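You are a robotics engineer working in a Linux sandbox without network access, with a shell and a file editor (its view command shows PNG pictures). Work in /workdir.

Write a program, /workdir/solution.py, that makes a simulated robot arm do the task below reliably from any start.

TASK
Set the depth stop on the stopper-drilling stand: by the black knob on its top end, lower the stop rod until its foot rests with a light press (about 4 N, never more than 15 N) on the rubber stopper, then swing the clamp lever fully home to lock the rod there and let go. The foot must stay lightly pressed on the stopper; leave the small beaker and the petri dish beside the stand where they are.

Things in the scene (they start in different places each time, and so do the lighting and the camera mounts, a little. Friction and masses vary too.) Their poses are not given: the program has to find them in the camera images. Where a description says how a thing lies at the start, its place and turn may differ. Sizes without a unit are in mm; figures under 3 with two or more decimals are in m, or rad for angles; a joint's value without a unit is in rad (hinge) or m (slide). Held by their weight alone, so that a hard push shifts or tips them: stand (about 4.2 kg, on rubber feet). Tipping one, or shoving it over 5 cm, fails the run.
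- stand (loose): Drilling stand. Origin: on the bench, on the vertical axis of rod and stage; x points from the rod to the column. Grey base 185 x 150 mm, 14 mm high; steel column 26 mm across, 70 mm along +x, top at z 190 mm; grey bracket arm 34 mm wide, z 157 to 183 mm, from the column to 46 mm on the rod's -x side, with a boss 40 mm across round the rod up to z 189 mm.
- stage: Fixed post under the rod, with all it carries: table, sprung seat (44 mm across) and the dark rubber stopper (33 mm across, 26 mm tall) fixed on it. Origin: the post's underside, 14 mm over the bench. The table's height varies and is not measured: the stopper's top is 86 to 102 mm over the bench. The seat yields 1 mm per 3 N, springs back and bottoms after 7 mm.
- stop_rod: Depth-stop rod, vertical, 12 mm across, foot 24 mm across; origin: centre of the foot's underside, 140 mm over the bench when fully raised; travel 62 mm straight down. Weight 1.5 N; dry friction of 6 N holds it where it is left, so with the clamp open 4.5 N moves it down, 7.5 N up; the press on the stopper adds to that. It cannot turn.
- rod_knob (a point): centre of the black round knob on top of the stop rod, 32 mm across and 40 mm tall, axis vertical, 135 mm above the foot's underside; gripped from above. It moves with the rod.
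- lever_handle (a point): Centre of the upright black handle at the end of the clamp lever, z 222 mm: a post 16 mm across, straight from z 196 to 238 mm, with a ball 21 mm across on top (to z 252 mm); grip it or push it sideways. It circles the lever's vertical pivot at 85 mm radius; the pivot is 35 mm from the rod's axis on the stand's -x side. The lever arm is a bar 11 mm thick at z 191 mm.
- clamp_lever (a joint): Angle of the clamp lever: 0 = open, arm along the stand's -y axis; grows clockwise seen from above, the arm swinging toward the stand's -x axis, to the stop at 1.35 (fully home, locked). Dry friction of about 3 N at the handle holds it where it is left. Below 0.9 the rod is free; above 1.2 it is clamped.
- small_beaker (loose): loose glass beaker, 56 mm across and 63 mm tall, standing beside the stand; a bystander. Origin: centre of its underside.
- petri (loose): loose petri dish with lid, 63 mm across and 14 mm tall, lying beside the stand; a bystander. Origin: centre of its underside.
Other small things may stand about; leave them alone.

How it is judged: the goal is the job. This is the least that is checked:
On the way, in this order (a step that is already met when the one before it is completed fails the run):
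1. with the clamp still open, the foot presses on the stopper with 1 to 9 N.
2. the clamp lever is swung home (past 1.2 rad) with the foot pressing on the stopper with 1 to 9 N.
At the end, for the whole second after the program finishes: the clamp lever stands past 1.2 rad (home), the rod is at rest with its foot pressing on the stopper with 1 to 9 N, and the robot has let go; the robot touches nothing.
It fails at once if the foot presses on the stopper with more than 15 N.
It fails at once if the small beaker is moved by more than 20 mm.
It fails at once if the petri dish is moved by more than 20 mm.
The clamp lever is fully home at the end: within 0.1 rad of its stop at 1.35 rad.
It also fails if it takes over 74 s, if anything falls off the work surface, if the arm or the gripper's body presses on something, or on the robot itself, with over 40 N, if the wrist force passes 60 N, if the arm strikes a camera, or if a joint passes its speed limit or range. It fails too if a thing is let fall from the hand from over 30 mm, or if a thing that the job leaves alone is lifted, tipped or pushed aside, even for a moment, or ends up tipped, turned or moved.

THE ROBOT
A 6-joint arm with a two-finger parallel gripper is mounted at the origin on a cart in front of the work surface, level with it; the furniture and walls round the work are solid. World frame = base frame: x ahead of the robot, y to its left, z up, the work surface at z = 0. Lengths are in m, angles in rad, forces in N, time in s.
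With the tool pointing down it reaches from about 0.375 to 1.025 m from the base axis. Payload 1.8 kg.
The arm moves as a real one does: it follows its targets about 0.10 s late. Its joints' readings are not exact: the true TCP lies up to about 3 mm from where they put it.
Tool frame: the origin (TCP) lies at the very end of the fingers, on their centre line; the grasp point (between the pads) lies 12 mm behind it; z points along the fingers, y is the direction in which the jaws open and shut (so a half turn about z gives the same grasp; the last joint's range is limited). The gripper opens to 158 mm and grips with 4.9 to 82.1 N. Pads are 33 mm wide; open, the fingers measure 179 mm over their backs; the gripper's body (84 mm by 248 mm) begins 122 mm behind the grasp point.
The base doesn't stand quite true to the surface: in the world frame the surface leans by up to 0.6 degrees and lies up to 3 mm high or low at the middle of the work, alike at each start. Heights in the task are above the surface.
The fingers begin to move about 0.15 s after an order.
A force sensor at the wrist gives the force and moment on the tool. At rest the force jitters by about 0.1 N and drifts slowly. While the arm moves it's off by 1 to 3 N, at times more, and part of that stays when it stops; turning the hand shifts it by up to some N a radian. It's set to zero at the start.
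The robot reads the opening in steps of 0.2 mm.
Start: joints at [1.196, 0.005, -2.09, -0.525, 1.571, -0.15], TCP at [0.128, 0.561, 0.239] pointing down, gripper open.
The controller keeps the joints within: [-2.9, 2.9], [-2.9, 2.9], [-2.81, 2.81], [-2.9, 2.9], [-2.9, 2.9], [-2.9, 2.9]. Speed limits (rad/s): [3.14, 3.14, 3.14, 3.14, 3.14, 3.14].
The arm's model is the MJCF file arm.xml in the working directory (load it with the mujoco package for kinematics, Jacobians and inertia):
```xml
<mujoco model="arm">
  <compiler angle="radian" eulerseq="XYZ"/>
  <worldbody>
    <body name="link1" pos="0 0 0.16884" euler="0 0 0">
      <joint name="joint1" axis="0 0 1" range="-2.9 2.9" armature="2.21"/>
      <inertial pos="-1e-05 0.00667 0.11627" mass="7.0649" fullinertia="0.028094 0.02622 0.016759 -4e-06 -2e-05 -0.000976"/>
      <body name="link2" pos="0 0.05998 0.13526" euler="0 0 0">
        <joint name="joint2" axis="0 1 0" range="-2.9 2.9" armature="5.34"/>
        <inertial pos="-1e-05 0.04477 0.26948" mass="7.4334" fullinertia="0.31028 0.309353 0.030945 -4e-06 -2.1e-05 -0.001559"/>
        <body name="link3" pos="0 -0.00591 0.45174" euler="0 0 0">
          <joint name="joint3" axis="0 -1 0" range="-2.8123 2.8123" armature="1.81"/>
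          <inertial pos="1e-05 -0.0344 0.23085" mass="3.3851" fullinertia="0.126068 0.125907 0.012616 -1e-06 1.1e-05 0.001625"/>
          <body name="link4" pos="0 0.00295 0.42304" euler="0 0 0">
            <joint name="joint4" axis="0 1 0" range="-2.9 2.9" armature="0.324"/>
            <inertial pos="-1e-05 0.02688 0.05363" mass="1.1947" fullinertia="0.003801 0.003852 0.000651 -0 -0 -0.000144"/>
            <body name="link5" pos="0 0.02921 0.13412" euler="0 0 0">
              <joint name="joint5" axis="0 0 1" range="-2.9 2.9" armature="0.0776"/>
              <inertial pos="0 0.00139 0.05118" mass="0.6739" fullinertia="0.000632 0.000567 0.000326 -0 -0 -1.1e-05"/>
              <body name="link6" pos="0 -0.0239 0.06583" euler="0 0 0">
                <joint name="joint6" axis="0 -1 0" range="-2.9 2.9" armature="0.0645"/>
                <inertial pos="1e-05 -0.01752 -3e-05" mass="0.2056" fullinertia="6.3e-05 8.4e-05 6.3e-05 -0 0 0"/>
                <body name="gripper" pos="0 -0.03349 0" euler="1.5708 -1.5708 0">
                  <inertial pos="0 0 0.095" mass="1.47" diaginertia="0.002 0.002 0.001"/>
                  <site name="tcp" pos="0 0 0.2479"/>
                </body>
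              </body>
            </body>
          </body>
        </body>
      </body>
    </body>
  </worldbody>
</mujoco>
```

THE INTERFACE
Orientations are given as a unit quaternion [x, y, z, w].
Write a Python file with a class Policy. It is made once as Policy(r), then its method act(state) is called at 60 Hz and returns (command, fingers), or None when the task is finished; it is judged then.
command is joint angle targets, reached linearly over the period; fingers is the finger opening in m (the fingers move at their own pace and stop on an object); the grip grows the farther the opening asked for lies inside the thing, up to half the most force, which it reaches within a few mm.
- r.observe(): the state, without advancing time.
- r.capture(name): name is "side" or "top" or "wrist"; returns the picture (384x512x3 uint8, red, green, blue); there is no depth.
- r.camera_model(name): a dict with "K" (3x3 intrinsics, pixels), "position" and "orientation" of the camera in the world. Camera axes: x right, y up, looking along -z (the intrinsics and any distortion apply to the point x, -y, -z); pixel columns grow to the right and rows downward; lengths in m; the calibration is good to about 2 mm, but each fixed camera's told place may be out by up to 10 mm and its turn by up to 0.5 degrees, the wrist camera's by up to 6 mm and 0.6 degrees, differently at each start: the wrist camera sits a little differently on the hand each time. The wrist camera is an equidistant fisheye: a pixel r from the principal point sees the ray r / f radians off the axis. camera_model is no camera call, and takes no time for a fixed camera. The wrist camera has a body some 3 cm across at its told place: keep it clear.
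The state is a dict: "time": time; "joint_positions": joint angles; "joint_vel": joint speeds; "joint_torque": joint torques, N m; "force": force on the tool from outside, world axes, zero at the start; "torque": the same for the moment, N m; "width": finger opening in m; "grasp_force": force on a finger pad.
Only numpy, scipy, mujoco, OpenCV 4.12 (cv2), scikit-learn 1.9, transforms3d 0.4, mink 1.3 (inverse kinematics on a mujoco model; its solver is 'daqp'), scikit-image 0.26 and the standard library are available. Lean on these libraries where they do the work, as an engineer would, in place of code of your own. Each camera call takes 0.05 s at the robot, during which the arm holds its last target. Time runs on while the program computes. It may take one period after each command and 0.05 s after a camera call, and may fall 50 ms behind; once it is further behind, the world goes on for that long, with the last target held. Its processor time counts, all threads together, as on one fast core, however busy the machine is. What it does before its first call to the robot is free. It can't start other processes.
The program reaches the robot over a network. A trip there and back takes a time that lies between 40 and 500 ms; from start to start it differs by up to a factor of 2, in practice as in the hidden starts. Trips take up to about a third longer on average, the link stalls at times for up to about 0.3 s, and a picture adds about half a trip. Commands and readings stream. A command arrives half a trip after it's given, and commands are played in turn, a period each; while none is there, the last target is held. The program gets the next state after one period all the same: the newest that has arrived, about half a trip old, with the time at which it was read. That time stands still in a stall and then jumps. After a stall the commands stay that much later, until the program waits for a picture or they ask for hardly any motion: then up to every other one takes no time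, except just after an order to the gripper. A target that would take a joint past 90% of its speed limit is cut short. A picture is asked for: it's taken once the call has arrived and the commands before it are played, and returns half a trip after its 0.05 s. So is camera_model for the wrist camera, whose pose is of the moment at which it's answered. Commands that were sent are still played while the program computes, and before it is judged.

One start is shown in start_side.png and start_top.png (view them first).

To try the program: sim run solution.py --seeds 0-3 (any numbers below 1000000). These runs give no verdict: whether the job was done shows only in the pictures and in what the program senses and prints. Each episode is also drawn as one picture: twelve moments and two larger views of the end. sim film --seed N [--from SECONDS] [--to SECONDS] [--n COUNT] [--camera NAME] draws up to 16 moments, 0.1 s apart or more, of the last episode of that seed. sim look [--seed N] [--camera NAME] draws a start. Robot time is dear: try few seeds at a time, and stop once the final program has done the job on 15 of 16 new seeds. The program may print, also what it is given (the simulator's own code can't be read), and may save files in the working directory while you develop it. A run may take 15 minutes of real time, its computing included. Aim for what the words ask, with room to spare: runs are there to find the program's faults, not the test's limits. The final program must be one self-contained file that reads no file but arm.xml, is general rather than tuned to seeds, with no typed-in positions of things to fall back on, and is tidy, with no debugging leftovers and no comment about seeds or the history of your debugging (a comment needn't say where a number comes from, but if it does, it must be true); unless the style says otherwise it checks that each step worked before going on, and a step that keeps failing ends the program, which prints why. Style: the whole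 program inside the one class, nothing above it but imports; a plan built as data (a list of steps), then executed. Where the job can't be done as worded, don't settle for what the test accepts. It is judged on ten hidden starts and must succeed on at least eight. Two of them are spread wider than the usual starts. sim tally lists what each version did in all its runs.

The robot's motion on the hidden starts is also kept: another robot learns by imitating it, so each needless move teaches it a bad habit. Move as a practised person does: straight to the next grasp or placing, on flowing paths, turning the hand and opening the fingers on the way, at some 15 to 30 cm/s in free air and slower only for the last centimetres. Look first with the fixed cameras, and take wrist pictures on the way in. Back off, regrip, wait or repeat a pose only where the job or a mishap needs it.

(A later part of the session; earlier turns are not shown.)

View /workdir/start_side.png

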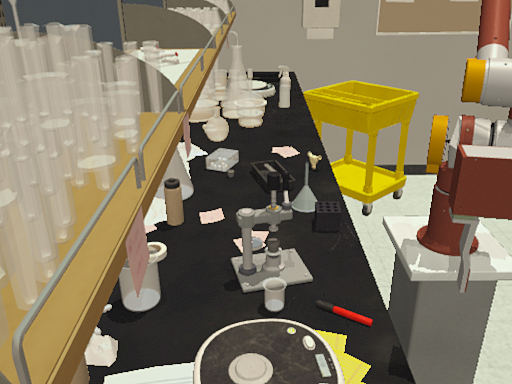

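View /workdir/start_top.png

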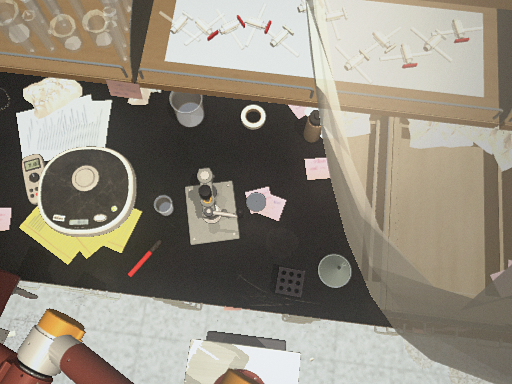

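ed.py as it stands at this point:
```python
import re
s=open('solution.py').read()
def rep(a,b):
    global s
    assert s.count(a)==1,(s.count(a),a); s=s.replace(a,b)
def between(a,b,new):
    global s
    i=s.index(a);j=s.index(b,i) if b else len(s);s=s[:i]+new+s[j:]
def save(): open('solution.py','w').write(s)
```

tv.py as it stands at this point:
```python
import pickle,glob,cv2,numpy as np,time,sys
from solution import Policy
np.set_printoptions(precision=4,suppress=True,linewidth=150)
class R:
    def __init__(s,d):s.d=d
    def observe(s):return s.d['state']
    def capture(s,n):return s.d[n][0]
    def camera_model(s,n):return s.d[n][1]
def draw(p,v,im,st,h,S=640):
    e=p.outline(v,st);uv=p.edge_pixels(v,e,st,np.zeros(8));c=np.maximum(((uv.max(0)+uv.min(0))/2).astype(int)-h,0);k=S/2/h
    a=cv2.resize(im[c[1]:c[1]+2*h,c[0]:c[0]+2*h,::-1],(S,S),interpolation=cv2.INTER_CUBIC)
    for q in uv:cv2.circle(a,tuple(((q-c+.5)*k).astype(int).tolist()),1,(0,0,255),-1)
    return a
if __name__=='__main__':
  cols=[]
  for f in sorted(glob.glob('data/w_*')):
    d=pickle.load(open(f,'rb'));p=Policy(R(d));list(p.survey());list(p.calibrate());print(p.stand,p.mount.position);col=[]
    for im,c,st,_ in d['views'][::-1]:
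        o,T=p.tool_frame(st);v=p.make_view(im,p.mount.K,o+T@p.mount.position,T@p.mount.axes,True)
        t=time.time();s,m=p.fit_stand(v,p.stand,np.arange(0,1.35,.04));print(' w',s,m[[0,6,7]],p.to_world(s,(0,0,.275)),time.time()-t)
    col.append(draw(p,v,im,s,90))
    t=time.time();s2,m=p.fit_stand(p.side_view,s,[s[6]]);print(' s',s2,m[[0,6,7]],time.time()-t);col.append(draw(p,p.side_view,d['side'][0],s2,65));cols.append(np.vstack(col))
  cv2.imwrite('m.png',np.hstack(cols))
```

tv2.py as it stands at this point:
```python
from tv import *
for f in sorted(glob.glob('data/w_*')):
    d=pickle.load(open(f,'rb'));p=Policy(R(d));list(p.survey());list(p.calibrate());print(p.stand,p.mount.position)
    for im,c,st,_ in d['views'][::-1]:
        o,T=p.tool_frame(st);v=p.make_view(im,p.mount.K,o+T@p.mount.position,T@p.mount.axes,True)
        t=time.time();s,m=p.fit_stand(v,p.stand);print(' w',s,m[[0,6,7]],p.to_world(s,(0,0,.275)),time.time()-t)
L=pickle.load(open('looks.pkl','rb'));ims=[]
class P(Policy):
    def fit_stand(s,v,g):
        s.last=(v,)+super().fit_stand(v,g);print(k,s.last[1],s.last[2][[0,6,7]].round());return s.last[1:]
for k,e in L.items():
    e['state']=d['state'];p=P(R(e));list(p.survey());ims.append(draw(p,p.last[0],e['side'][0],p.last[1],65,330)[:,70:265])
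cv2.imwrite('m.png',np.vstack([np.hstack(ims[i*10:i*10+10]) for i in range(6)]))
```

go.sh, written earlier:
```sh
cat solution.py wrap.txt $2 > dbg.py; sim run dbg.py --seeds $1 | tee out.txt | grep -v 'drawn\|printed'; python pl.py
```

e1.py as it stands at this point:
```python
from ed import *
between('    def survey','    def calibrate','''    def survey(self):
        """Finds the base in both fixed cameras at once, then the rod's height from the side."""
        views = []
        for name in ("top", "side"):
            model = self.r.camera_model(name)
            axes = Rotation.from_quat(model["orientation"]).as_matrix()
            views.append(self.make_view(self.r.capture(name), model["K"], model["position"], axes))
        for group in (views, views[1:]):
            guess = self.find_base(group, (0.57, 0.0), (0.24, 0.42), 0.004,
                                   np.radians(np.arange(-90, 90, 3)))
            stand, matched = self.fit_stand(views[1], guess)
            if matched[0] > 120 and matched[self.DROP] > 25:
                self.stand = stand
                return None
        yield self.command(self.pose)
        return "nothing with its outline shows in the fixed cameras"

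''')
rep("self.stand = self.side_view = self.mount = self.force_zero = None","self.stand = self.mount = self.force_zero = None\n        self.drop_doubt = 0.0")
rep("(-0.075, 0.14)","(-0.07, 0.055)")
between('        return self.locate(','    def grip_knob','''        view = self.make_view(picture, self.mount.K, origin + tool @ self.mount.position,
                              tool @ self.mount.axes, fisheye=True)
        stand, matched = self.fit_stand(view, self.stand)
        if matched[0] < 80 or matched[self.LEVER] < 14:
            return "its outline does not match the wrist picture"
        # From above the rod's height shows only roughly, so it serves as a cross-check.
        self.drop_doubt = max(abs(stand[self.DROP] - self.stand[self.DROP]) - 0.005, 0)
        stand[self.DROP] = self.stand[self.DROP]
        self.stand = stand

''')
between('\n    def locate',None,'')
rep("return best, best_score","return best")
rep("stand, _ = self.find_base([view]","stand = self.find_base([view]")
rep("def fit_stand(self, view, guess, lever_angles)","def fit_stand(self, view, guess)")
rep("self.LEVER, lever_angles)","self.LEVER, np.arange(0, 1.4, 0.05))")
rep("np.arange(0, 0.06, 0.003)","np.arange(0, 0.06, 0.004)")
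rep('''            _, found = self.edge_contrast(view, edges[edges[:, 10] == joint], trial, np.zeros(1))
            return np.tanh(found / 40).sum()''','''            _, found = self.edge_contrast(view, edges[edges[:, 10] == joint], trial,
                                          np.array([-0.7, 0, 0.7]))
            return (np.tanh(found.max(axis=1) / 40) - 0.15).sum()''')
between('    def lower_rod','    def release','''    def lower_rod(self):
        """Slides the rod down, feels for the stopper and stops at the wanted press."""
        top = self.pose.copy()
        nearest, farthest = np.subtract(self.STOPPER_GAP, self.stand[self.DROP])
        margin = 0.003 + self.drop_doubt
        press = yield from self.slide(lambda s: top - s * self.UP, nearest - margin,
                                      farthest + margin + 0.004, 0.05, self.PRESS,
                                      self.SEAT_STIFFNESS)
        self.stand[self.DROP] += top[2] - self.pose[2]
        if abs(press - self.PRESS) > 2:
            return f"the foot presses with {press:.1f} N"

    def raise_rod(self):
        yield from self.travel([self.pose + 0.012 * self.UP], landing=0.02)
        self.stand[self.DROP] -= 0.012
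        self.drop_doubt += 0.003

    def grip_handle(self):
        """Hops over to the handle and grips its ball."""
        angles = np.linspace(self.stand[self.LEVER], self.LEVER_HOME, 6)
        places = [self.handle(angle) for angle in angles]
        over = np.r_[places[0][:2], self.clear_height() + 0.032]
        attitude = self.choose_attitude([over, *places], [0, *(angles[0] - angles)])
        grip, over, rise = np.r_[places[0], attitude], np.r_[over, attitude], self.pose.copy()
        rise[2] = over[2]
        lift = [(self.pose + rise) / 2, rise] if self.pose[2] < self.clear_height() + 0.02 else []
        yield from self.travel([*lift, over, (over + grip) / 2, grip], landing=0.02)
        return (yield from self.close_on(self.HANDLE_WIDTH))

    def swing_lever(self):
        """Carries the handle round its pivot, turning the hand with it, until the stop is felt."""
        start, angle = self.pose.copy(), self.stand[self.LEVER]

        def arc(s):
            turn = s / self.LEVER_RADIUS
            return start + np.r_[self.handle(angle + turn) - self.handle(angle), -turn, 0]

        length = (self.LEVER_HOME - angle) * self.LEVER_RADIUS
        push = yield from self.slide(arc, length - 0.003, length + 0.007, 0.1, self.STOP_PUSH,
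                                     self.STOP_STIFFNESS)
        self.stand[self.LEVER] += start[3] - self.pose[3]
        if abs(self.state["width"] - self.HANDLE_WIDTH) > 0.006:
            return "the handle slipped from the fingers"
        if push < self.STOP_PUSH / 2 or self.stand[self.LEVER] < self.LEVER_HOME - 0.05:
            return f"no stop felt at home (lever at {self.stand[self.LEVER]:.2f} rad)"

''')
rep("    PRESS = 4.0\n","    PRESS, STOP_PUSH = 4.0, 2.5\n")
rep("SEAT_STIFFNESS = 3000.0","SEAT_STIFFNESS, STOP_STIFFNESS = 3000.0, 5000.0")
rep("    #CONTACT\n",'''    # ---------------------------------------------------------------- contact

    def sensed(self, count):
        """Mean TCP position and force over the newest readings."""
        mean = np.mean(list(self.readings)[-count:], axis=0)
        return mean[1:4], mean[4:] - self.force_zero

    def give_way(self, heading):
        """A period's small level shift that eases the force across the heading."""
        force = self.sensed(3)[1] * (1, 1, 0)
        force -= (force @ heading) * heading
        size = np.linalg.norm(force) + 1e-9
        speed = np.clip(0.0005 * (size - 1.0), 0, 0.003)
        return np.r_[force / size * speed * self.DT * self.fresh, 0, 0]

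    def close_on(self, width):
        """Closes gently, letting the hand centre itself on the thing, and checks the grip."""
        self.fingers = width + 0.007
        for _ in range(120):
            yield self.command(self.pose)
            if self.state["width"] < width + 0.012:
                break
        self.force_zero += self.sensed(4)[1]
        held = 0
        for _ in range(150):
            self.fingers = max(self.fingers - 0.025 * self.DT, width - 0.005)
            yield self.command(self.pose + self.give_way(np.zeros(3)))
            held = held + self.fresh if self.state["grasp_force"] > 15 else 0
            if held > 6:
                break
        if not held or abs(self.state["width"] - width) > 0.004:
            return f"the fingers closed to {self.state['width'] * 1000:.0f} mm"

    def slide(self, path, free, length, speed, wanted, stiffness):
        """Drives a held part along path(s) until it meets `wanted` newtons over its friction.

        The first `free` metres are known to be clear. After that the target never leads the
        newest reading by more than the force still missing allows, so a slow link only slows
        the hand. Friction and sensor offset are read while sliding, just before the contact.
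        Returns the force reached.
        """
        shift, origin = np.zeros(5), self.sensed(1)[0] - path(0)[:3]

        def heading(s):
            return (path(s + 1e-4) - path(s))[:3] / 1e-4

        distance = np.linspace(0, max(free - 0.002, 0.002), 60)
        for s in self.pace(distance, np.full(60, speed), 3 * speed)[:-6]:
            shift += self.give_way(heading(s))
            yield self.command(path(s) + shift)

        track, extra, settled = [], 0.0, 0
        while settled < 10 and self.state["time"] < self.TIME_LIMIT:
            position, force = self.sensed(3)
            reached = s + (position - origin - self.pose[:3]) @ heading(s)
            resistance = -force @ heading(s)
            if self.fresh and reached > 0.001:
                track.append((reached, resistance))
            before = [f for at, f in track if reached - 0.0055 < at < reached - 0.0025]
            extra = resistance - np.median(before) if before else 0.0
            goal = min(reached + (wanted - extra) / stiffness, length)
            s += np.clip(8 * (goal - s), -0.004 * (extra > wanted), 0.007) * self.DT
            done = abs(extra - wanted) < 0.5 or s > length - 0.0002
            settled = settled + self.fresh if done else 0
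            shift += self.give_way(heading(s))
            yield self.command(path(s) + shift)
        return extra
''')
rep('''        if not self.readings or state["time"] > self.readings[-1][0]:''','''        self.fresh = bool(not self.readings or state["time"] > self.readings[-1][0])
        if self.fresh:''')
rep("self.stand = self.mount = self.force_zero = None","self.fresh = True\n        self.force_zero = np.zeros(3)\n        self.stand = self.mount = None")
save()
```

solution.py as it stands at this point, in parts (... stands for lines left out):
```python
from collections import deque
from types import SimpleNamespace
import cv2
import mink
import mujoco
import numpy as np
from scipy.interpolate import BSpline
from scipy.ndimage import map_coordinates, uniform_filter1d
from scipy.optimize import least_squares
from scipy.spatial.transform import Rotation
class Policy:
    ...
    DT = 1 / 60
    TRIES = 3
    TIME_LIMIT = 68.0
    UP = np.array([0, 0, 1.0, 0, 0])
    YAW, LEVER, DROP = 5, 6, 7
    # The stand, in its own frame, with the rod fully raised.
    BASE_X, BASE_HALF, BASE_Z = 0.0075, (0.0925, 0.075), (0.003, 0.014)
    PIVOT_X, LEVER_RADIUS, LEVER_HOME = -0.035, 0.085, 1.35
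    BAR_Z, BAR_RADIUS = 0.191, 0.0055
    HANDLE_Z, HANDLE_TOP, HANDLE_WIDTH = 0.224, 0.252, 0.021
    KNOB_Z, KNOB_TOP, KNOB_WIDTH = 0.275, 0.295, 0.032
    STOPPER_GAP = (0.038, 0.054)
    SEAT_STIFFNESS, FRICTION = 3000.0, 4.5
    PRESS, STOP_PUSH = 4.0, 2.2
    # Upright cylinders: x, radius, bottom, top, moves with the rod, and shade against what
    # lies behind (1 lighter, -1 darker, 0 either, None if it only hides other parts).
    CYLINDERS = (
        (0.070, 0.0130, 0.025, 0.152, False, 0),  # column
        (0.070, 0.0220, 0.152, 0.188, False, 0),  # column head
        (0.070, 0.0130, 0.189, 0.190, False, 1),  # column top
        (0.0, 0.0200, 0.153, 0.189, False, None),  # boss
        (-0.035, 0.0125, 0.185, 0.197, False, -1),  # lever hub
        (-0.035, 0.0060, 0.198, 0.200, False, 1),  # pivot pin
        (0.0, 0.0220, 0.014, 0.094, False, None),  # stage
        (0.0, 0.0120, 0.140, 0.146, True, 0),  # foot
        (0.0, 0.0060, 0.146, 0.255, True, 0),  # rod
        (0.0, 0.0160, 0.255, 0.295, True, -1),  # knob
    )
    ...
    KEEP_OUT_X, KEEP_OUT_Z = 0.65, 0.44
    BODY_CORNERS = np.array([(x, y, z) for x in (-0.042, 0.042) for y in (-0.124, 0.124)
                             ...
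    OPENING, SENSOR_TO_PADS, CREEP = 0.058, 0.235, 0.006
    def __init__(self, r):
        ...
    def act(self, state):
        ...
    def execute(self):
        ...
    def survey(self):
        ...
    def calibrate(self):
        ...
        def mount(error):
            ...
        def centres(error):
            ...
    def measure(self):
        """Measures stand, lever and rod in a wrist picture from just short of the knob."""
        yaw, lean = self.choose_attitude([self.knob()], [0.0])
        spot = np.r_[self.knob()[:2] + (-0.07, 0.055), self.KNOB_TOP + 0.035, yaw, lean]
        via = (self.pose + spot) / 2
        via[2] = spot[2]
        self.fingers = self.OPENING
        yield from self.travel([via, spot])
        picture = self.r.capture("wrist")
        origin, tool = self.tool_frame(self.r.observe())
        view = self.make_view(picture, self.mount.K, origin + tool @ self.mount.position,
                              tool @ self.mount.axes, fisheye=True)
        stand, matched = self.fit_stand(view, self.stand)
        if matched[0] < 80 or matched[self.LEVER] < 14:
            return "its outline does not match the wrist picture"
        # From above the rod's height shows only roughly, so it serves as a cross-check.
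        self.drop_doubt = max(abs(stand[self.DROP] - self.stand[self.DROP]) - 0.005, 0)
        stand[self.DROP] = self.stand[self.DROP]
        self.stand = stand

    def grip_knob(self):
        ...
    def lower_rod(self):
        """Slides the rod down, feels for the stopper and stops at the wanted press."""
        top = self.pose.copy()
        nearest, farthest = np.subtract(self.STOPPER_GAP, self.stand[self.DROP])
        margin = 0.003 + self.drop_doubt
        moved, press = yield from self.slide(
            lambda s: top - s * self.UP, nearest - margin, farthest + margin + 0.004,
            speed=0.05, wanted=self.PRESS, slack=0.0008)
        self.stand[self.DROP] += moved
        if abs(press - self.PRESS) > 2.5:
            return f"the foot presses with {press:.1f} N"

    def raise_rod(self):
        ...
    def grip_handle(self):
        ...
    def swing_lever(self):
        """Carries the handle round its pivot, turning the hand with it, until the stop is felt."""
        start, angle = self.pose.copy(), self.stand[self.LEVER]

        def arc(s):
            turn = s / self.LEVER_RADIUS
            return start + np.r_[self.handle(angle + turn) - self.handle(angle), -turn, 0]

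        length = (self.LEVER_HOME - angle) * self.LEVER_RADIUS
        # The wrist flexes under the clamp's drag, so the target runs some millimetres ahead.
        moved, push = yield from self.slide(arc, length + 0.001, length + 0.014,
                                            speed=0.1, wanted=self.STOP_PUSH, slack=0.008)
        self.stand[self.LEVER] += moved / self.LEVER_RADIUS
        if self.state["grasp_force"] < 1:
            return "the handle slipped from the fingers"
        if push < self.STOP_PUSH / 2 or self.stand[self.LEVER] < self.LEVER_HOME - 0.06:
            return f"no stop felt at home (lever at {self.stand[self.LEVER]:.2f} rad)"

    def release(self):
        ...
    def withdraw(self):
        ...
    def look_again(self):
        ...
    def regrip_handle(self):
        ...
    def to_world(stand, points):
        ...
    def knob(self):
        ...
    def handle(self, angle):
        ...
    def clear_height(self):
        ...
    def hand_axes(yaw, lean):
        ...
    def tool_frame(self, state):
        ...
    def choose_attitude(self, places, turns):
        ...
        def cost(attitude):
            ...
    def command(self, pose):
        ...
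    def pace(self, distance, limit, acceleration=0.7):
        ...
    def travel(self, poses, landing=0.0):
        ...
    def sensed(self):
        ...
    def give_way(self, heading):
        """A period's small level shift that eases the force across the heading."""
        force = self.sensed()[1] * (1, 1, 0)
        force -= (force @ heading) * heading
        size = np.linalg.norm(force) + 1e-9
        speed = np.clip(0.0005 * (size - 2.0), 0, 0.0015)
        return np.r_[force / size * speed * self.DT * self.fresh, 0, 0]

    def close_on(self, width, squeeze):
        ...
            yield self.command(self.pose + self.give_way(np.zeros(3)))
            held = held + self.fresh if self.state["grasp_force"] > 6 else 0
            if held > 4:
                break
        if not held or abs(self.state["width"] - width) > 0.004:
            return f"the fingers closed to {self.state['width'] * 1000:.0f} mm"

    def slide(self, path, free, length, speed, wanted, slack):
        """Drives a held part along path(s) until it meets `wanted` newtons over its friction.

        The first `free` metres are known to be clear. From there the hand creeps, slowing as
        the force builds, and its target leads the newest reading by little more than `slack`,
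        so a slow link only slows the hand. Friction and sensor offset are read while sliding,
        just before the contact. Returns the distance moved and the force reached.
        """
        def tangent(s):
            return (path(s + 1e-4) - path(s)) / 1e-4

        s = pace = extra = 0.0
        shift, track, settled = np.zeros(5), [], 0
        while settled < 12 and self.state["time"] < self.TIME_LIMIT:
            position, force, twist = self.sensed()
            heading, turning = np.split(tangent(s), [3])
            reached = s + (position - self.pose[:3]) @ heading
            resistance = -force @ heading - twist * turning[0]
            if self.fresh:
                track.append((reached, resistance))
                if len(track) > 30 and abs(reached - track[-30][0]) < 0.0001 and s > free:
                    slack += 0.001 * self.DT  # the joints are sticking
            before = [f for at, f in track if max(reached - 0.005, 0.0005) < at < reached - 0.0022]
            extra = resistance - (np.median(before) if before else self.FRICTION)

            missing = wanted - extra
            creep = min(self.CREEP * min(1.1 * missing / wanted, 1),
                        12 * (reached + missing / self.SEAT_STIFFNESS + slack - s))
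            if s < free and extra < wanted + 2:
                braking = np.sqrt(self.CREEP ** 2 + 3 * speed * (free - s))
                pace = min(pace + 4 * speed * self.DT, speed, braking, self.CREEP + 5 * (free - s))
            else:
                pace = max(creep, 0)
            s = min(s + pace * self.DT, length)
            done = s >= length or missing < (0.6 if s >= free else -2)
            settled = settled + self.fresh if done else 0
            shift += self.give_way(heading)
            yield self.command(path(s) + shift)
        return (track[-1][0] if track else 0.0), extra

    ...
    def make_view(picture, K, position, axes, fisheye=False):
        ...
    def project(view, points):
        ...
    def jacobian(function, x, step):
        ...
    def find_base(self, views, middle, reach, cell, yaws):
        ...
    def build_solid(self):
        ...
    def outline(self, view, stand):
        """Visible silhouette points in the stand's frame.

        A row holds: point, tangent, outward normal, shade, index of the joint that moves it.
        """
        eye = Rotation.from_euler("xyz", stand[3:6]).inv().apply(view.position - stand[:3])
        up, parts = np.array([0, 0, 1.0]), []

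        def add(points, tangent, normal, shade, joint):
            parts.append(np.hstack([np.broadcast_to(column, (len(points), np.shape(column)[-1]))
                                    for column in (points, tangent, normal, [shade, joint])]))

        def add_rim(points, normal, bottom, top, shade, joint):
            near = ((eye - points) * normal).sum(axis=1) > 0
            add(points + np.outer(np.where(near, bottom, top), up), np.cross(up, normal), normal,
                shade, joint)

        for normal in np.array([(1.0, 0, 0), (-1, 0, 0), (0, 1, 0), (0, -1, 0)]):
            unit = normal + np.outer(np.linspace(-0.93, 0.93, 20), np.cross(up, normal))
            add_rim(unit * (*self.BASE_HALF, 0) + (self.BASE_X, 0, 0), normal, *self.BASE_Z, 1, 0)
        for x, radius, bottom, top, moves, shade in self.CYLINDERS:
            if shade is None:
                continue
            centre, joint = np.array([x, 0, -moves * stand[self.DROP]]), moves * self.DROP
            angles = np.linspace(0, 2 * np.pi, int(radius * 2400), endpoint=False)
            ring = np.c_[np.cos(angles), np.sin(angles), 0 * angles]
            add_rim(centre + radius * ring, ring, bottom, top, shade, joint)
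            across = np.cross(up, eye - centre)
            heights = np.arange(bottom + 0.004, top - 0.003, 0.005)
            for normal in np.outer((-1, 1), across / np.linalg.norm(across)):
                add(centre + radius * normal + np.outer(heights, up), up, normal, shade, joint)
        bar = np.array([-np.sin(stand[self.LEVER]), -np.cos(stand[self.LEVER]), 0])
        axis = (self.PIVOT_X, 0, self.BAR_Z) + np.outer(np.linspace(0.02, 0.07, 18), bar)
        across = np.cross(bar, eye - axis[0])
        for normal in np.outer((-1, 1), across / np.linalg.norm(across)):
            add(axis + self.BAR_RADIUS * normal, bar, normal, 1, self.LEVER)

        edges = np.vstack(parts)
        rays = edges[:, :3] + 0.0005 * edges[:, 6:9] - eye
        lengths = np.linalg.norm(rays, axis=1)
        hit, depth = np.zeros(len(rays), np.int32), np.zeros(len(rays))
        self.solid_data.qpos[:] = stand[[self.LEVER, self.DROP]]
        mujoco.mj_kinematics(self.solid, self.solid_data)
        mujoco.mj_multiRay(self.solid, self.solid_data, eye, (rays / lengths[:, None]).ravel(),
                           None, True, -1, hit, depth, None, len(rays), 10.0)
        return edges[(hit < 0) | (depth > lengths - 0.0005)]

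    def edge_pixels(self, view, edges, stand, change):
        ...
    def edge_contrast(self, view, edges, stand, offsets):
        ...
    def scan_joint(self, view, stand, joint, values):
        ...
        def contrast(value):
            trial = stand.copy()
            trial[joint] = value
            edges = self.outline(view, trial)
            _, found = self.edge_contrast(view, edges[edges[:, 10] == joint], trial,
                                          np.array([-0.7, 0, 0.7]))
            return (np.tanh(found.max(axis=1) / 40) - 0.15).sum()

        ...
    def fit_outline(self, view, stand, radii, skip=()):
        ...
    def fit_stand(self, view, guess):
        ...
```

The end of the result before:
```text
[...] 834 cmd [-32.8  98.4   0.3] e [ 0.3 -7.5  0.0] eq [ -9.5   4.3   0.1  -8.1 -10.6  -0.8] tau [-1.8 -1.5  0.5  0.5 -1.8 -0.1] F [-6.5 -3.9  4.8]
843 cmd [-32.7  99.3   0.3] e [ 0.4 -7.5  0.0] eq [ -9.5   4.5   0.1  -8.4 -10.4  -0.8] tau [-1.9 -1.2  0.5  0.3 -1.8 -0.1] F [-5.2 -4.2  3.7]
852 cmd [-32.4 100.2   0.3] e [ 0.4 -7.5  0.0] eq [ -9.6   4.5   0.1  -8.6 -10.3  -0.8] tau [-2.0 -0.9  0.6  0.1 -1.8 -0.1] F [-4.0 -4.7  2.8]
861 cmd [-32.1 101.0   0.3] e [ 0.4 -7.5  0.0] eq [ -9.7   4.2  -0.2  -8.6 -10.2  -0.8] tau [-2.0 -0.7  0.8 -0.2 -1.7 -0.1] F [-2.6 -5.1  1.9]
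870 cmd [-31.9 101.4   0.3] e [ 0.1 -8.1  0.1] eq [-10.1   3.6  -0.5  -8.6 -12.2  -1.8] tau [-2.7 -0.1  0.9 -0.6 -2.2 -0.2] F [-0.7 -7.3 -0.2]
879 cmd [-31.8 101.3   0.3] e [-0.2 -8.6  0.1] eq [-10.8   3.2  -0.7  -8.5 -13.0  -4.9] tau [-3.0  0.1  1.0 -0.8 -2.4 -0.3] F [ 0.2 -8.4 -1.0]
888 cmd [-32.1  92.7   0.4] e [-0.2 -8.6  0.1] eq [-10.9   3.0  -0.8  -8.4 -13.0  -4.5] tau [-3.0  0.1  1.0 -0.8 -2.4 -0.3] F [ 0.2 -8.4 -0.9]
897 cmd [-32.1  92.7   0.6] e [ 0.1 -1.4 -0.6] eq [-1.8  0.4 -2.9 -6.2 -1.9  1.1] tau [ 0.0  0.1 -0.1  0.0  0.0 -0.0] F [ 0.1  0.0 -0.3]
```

```bash
cd /workdir; cat > e4.py <<'E'
from ed import *
rep('''        top = self.pose.copy()
''','''        top = self.pose.copy()
        down = np.r_[self.to_world(self.stand, (0, 0, -1)) - self.stand[:3], 0, 0]
''')
rep("lambda s: top - s * self.UP","lambda s: top + s * down")
rep("wanted=self.PRESS, slack=0.0008)","wanted=self.PRESS, flex=0.0008)")
rep('''        # The wrist flexes under the clamp's drag, so the target runs some millimetres ahead.
''','')
rep("length + 0.001, length + 0.014,","length - 0.003, length + 0.016,")
rep("slack=0.008)","flex=0.011)")
rep("np.clip(0.0005 * (size - 2.0), 0, 0.0015)","np.clip(0.001 * (size - 4.0), 0, 0.004)")
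rep("speed, wanted, slack):","speed, wanted, flex):")
between("        The first `free` metres",'        """\n        def tangent','''        The first `free` metres are known to be clear. From there the hand creeps, slowing as
        the force builds. Its target leads the newest reading by little more than the arm gives
        under this load (`flex`), so a slow link only slows the hand. Friction and sensor offset
        are read while sliding, just before the contact. Returns distance moved and force reached.
''')
between("                if len(track) > 30","            before =",'''                if len(track) > 45 and abs(reached - track[-15][0]) < 0.0001:
                    flex += 0.002 * self.DT  # the joints are sticking
''')
between("            missing = wanted","            settled = settled",'''            missing = wanted - extra
            clear = min(2.4 * (free - reached), 6 * (free + flex - s))
            if clear > 0 and missing > -2:
                pace = min(pace + 4 * speed * self.DT, speed, self.CREEP + clear)
            else:
                room = reached + missing / self.SEAT_STIFFNESS + flex - s
                pace = np.clip(min(1.1 * self.CREEP * missing / wanted, 12 * room), 0, self.CREEP)
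            s = min(s + pace * self.DT, length)
            done = s >= length or missing < (-2 if clear > 0 else 0.6)
''')
rep("self.stand[self.DROP]) - 0.005, 0)","self.stand[self.DROP]) - 0.007, 0)")
rep("settled < 12","settled < 10")
save()
E
python e4.py; cat > tv3.py <<'E'
from tv import *
ims=[]
for f in sorted(glob.glob('logs/*.pkl'))[-18:]:
    d=pickle.load(open(f,'rb'));p=Policy(R({'state':dict(joint_positions=d['log'][0,18:24],width=.1)}));v,g,_=d['fits'][1];s,m=p.fit_stand(v,g)
    e=p.outline(v,s);e=e[e[:,10]==6];o=np.arange(-2,2.1,.2);n,c=p.edge_contrast(v,e,s,o);print(f,len(e),m[[0,6,7]].round(),s[6:],o[c.argmax(1)].round(1)[::3])
    ims.append(draw(p,v,d['pics'][3][1],s,90,600))
cv2.imwrite('m2.png',np.hstack(ims[:3]))
E
python tv3.py; sh go.sh 2,23,7
```

View /workdir/m.png

View /workdir/m2.png

```text
logs/3935.pkl 36 [134.  18.  39.] [0.0603 0.0131] [-2.  -2.  -2.  -0.6 -0.4 -0.2 -1.6 -1.4 -2.  -0.  -0.  -0.2]
logs/3939.pkl 36 [130.  22.  39.] [0.101 0.015] [-1.6 -1.8 -1.6 -0.2 -0.2 -0.2 -0.4 -1.2 -1.6 -0.  -0.2 -0.2]
logs/3984.pkl 36 [128.  25.  17.] [0.1309 0.0119] [-2.  -1.6 -0.2 -0.  -0.2 -0.4 -1.6 -2.  -0.2 -0.2 -0.2 -0. ]
logs/4048.pkl 36 [125.  31.  29.] [0.2266 0.0041] [ 2.   2.  -0.  -0.  -0.  -0.  -0.  -0.   0.2  0.2  0.2 -0.2]
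logs/4051.pkl 36 [141.  22.  29.] [0.0432 0.0157] [-1.2 -1.2 -0.4 -0.  -0.  -0.  -2.  -2.  -0.6 -0.  -0.  -0.4]
logs/4112.pkl 36 [149.  18.  30.] [0.0579 0.0108] [-1.8 -2.  -2.   0.2  1.   2.  -0.4 -0.4 -0.   0.2 -0.2  0.2]
seed 2: ran (16.47 s, 0.2 s of it while the program computed)
  peaks (forces smoothed over 0.04 s; joint_speed as a share of its limit): {'wrist_N': 16.65, 'joint_speed': 0.48}
    fit [0.5148, -0.0919, -0.0094, 0.0035, -0.0038, -0.4858, 0.1468, 0.0096] [182.  36.  50.]
    fit [0.5042, -0.099, -0.0014, 0.0096, -0.0053, -0.4888, 0.1309, 0.0119] [128.  25.  17.]
    slide 4.04N t 5.8-9.0 att [0. 0.] drop 0.0483 lever 0.131 w 0.0313 41
    slide 3.20N t 11.9-14.2 att [0. 0.] drop 0.0472 lever 1.376 w 0.0195 19
    Depth stop set and locked.
    logs/796995.pkl
seed 23: ran (17.68 s, 0.2 s of it while the program computed)
  peaks (forces smoothed over 0.04 s; joint_speed as a share of its limit): {'wrist_N': 22.42, 'joint_speed': 0.47}
    fit [0.6118, 0.0724, -0.0036, 0.0033, -0.0023, -0.2116, 0.0785, 0.0066] [186.  33.  65.]
    fit [0.6085, 0.0831, -0.0006, 0.0092, -0.001, -0.219, 0.0579, 0.0108] [149.  18.  30.]
    slide 3.98N t 5.5-10.1 att [0.   0.24] drop 0.0541 lever 0.058 w 0.0313 41
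    slide 4.91N t 13.3-15.2 att [0. 0.] drop 0.0529 lever 1.314 w 0.0193 19
    Depth stop set and locked.
    logs/822482.pkl
seed 7: ran (19.45 s, 0.64 s of it while the program computed)
  peaks (forces smoothed over 0.04 s; joint_speed as a share of its limit): {'wrist_N': 20.41, 'joint_speed': 0.47}
    fit [0.548, -0.015, -0.0054, 0.0041, 0.0008, -0.6905, 0.1231, 0.0079] [175.  34.  36.]
    fit [0.5444, 0.0007, -0.0012, 0.005, -0.0001, -0.7178, 0.4691, 0.0084] [134.   4.  38.]
    Trying again to measure the stand: its outline does not match the wrist picture.
    fit [0.5477, -0.0052, -0.0018, 0.0031, -0.0002, -0.6957, 0.1702, 0.0065] [167.  33.  40.]
    fit [0.543, 0.0036, -0.0011, 0.0049, -0.0006, -0.7134, 0.5395, 0.0078] [136.   6.  39.]
    Trying again to measure the stand: its outline does not match the wrist picture.
    fit [0.5479, -0.003, -0.0011, 0.0041, -0.0001, -0.7019, 0.1556, 0.0064] [171.  33.  40.]
    fit [0.5429, 0.0023, -0.0012, 0.0048, 0.0, -0.7143, 0.1571, 0.0088] [135.  21.  39.]
    slide 4.67N t 8.0-12.1 att [0. 0.] drop 0.0513 lever 0.157 w 0.0313 41
    slide 5.33N t 15.1-16.9 att [0. 0.] drop 0.0504 lever 1.386 w 0.0195 19
    Depth stop set and locked.
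    logs/783349.pkl
3 run
```

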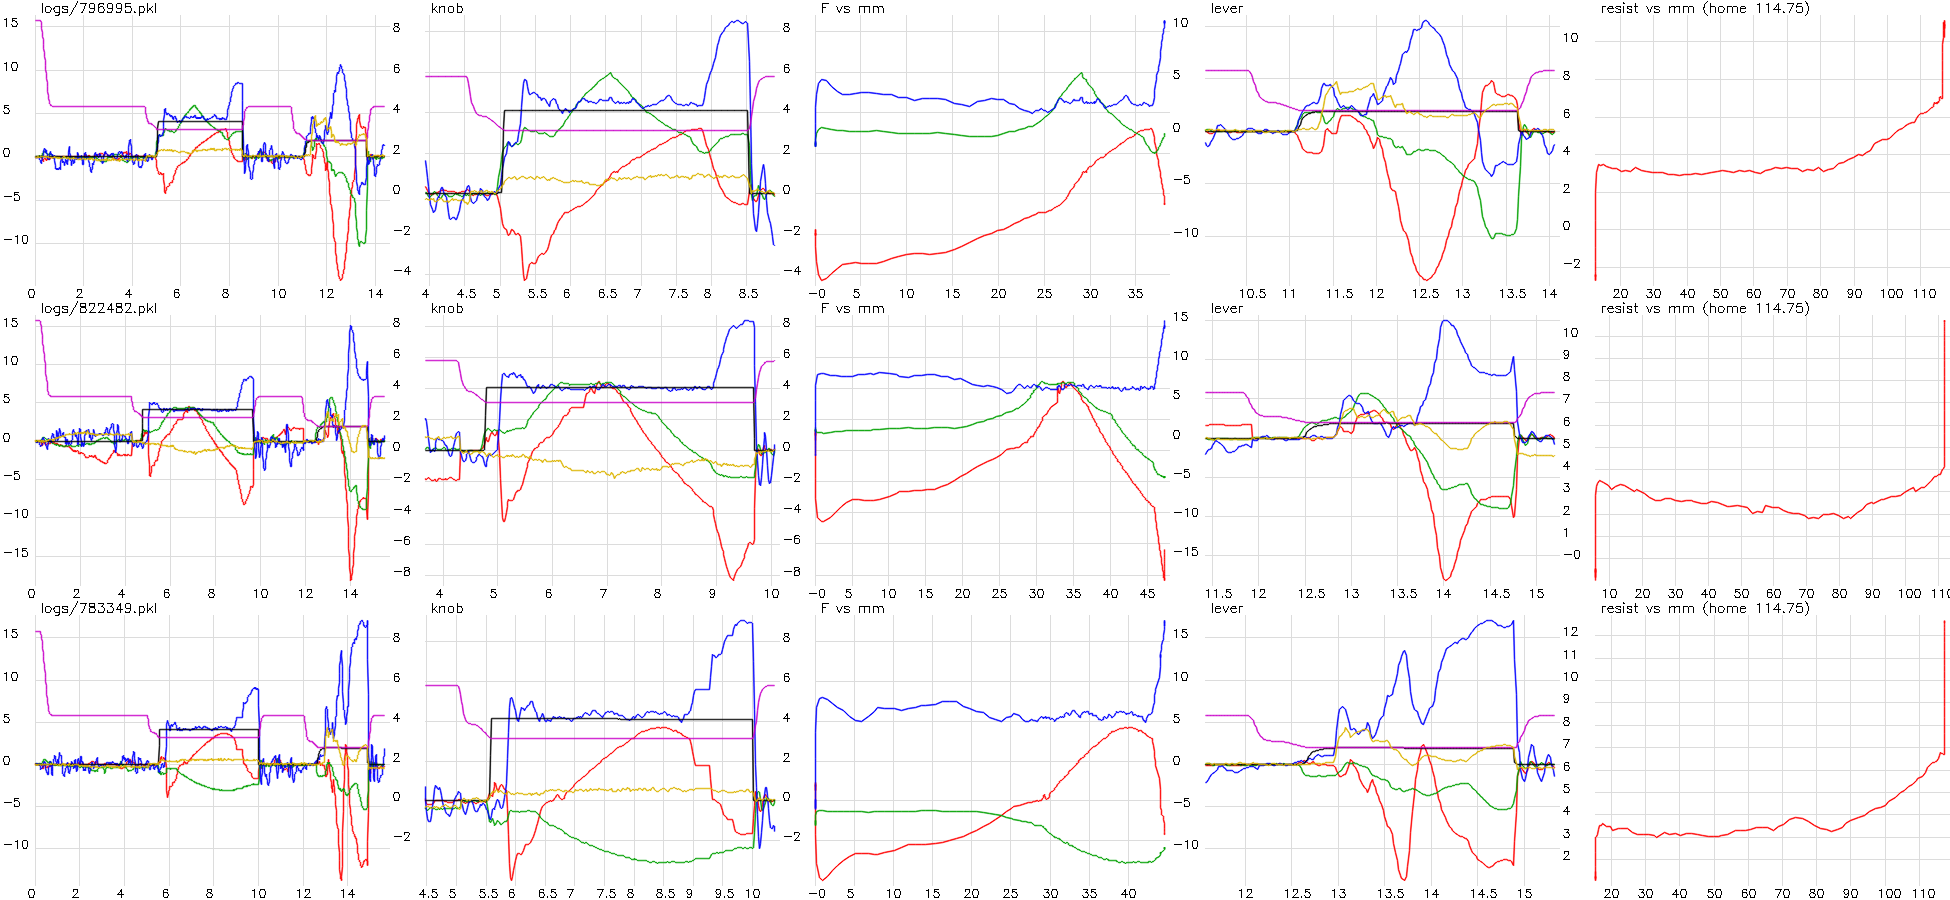

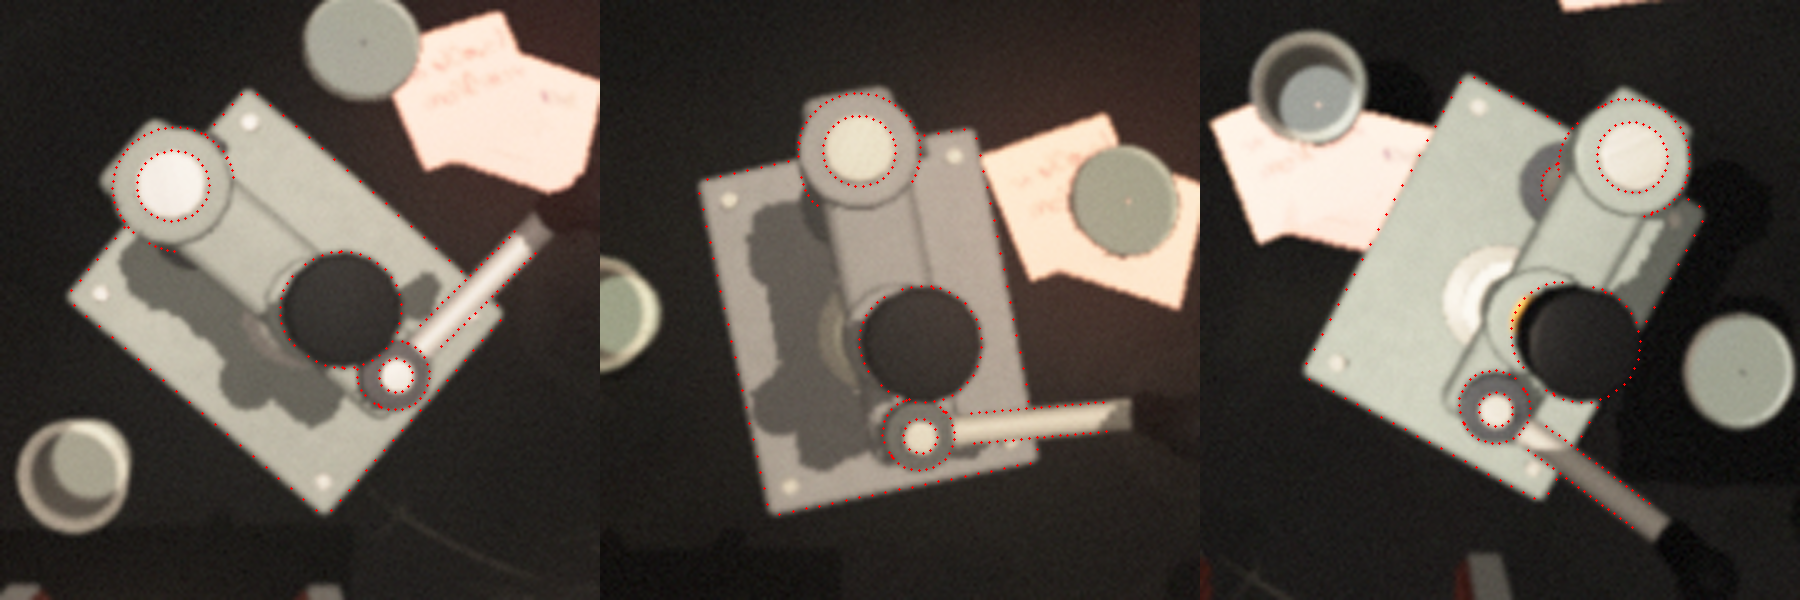

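```bash
cd /workdir; cat > e5.py <<'E'
from ed import *
rep("np.linspace(0.02, 0.07, 18)","np.linspace(0.042, 0.072, 18)")
rep("return (np.tanh(found.max(axis=1) / 40) - 0.15).sum()","return (np.tanh(found.max(axis=1).clip(0) / 25) - 0.15).sum()")
rep("(-0.07, 0.055)","(-0.07, 0.07)")
rep("flex=0.0008)","flex=0.0008, give=0.0004)")
rep("speed=0.05, wanted","speed=0.05, drag=self.ROD_DRAG, wanted")
between("        moved, push = yield","        self.stand[self.LEVER] +=",'''        moved, push = yield from self.slide(
            arc, length - 0.004, length + 0.018,
            speed=0.1, drag=self.CLAMP_DRAG, wanted=self.STOP_PUSH, flex=0.011, give=0.0015)
''')
rep("speed, wanted, flex):","speed, drag, wanted, flex, give):")
rep("SEAT_STIFFNESS, FRICTION = 3000.0, 4.5","SEAT_STIFFNESS, ROD_DRAG, CLAMP_DRAG = 3000.0, 4.5, 7.0")
rep("else self.FRICTION","else drag")
rep("are read while sliding, just before the contact. Returns distance moved and force reached.","""are read while sliding, just before the contact (`drag` stands in until then). The path
        yields up to `give` sideways. Returns the distance moved and the force reached.""")
rep("            shift += self.give_way(heading)\n","            shift += self.give_way(heading)\n            shift *= give / max(np.linalg.norm(shift), give)\n")
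rep("min(2.4 * (free","min(2.2 * (free")
save()
E
python e5.py; cat > tv3.py <<'E'
from tv import *
ims=[];rng=np.random.default_rng(0)
for f in sorted(glob.glob('logs/*.pkl')):
    d=pickle.load(open(f,'rb'));p=Policy(R({'state':dict(joint_positions=d['log'][0,18:24],width=.1)}))
    W=[a for n,a in d['pics'] if n=='wrist'][1:]
    for (v,g,_),im in zip([x for x in d['fits'] if x[0].fisheye],W):
        o=[p.fit_stand(v,g+rng.normal(size=8)*[.006,.006,0,0,0,.02,0,0]) for _ in range(5)];S=np.array([a for a,b in o])
        print(f,np.min([b for a,b in o],0)[[0,6,7]].round(),S.mean(0)[5:],'side',g[5:],'ptp',np.ptp(S,axis=0)[[0,1,2,5,6,7]])
    if f[5:-4] in sys.argv:ims.append(draw(p,v,im,S[0],90,600))
cv2.imwrite('m2.png',np.hstack(ims))
E
python tv3.py 783349 822482; python tv2.py | tail -60 | tr -d '[]' | awk '{printf "%s:%s/%s/%s ",$1,$9,$10,$12}'
```

View /workdir/m2.png

```text
logs/3935.pkl [132.  31.  39.] [0.8618 0.0619 0.0131] side [0.8598 1.0424 0.0074] ptp [0.     0.     0.     0.0002 0.0005 0.0002]
logs/3939.pkl [127.  34.  39.] [0.206  0.1008 0.015 ] side [0.1927 0.0829 0.0116] ptp [0.     0.     0.0001 0.0004 0.0004 0.0002]
logs/3984.pkl [128.  36.  17.] [-0.4887  0.1303  0.012 ] side [-0.4858  0.1468  0.0096] ptp [0.     0.     0.0001 0.0002 0.0003 0.0002]
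logs/4048.pkl [125.  36.  26.] [0.0913 0.226  0.0042] side [0.104  0.2256 0.0003] ptp [0.     0.     0.0001 0.0002 0.0001 0.0001]
logs/4051.pkl [141.  34.  28.] [0.0701 0.0427 0.0155] side [0.0706 0.0511 0.0104] ptp [0.     0.     0.0001 0.0003 0.0012 0.0002]
logs/4112.pkl [149.   7.  32.] [-0.2188  1.1897  0.011 ] side [-0.2116  0.0785  0.0066] ptp [0.     0.     0.     0.0003 0.0029 0.0001]
logs/783349.pkl [137.  32.  37.] [-0.7178  0.157   0.0082] side [-0.6905  0.1231  0.0079] ptp [0.     0.     0.0001 0.0003 0.0006 0.0001]
logs/783349.pkl [136.  33.  39.] [-0.7126  0.1563  0.0078] side [-0.6957  0.1702  0.0065] ptp [0.     0.     0.0002 0.0007 0.0008 0.0003]
logs/783349.pkl [133.  35.  38.] [-0.7143  0.1563  0.0087] side [-0.7019  0.1556  0.0064] ptp [0.     0.     0.0001 0.0002 0.0003 0.    ]
logs/796995.pkl [127.  36.  17.] [-0.4887  0.1302  0.0119] side [-0.4858  0.1468  0.0096] ptp [0.     0.     0.0001 0.0003 0.0004 0.0001]
logs/822482.pkl [148.   7.  32.] [-0.2188  1.191   0.011 ] side [-0.2116  0.0785  0.0066] ptp [0.     0.     0.0001 0.0002 0.002  0.0001]
0:-0.0003/169./52. 1:0.0116/191./59. 2:0.0096/181./52. 3:0.009/173./43. 4:0.012/135./50. 5:0.0137/172./60. 6:0.0132/199./67. 7:0.008/174./37. 8:0.0027/184./48. 9:0.0125/161./40. 10:0.0112/184./48. 11:0.0023/191./48. 12:0.0034/169./63. 13:0.0049/189./50. 14:0.0114/185./50. 15:0.014/187./58. 16:0.0107/190./57. 17:0.0141/195./56. 18:0.0129/176./71. 19:0.0086/158./44. 20:0.0116/177./41. 21:0.0034/161./38. 22:0.0044/163./55. 23:0.0066/185./58. 24:-0.001/188./63. 25:0.0105/168./54. 26:0.0064/171./54. 27:0.0129/192./70. 28:-0.0006/193./55. 29:0.0124/205./50. 30:0.0049/186./55. 31:0.0033/166./67. 32:0.0122/153./57. 33:0.0035/178./54. 34:0.0023/182./50. 35:0.0059/161./41. 36:0.0132/170./56. 37:-0.001/158./49. 38:0.0083/153./62. 39:0.0021/166./58. 40:-0.0007/170./58. 41:0.0061/190./45. 42:0.012/171./48. 43:0.0028/170./42. 44:0.0125/182./50. 45:0.0063/193./53. 46:0.0014/147./62. 47:0.0121/188./60. 48:0.0048/158./53.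 49:0.0077/160./51. 50:0.0004/165./61. 51:0.0108/164./57. 52:0.0005/207./51. 53:0.008/187./43. 54:-0.0002/195./50. 55:0.0038/169./45. 56:0.0015/182./63. 57:0.0133/191./58. 58:0.0041/188./55. 59:0.0063/186./54.
```

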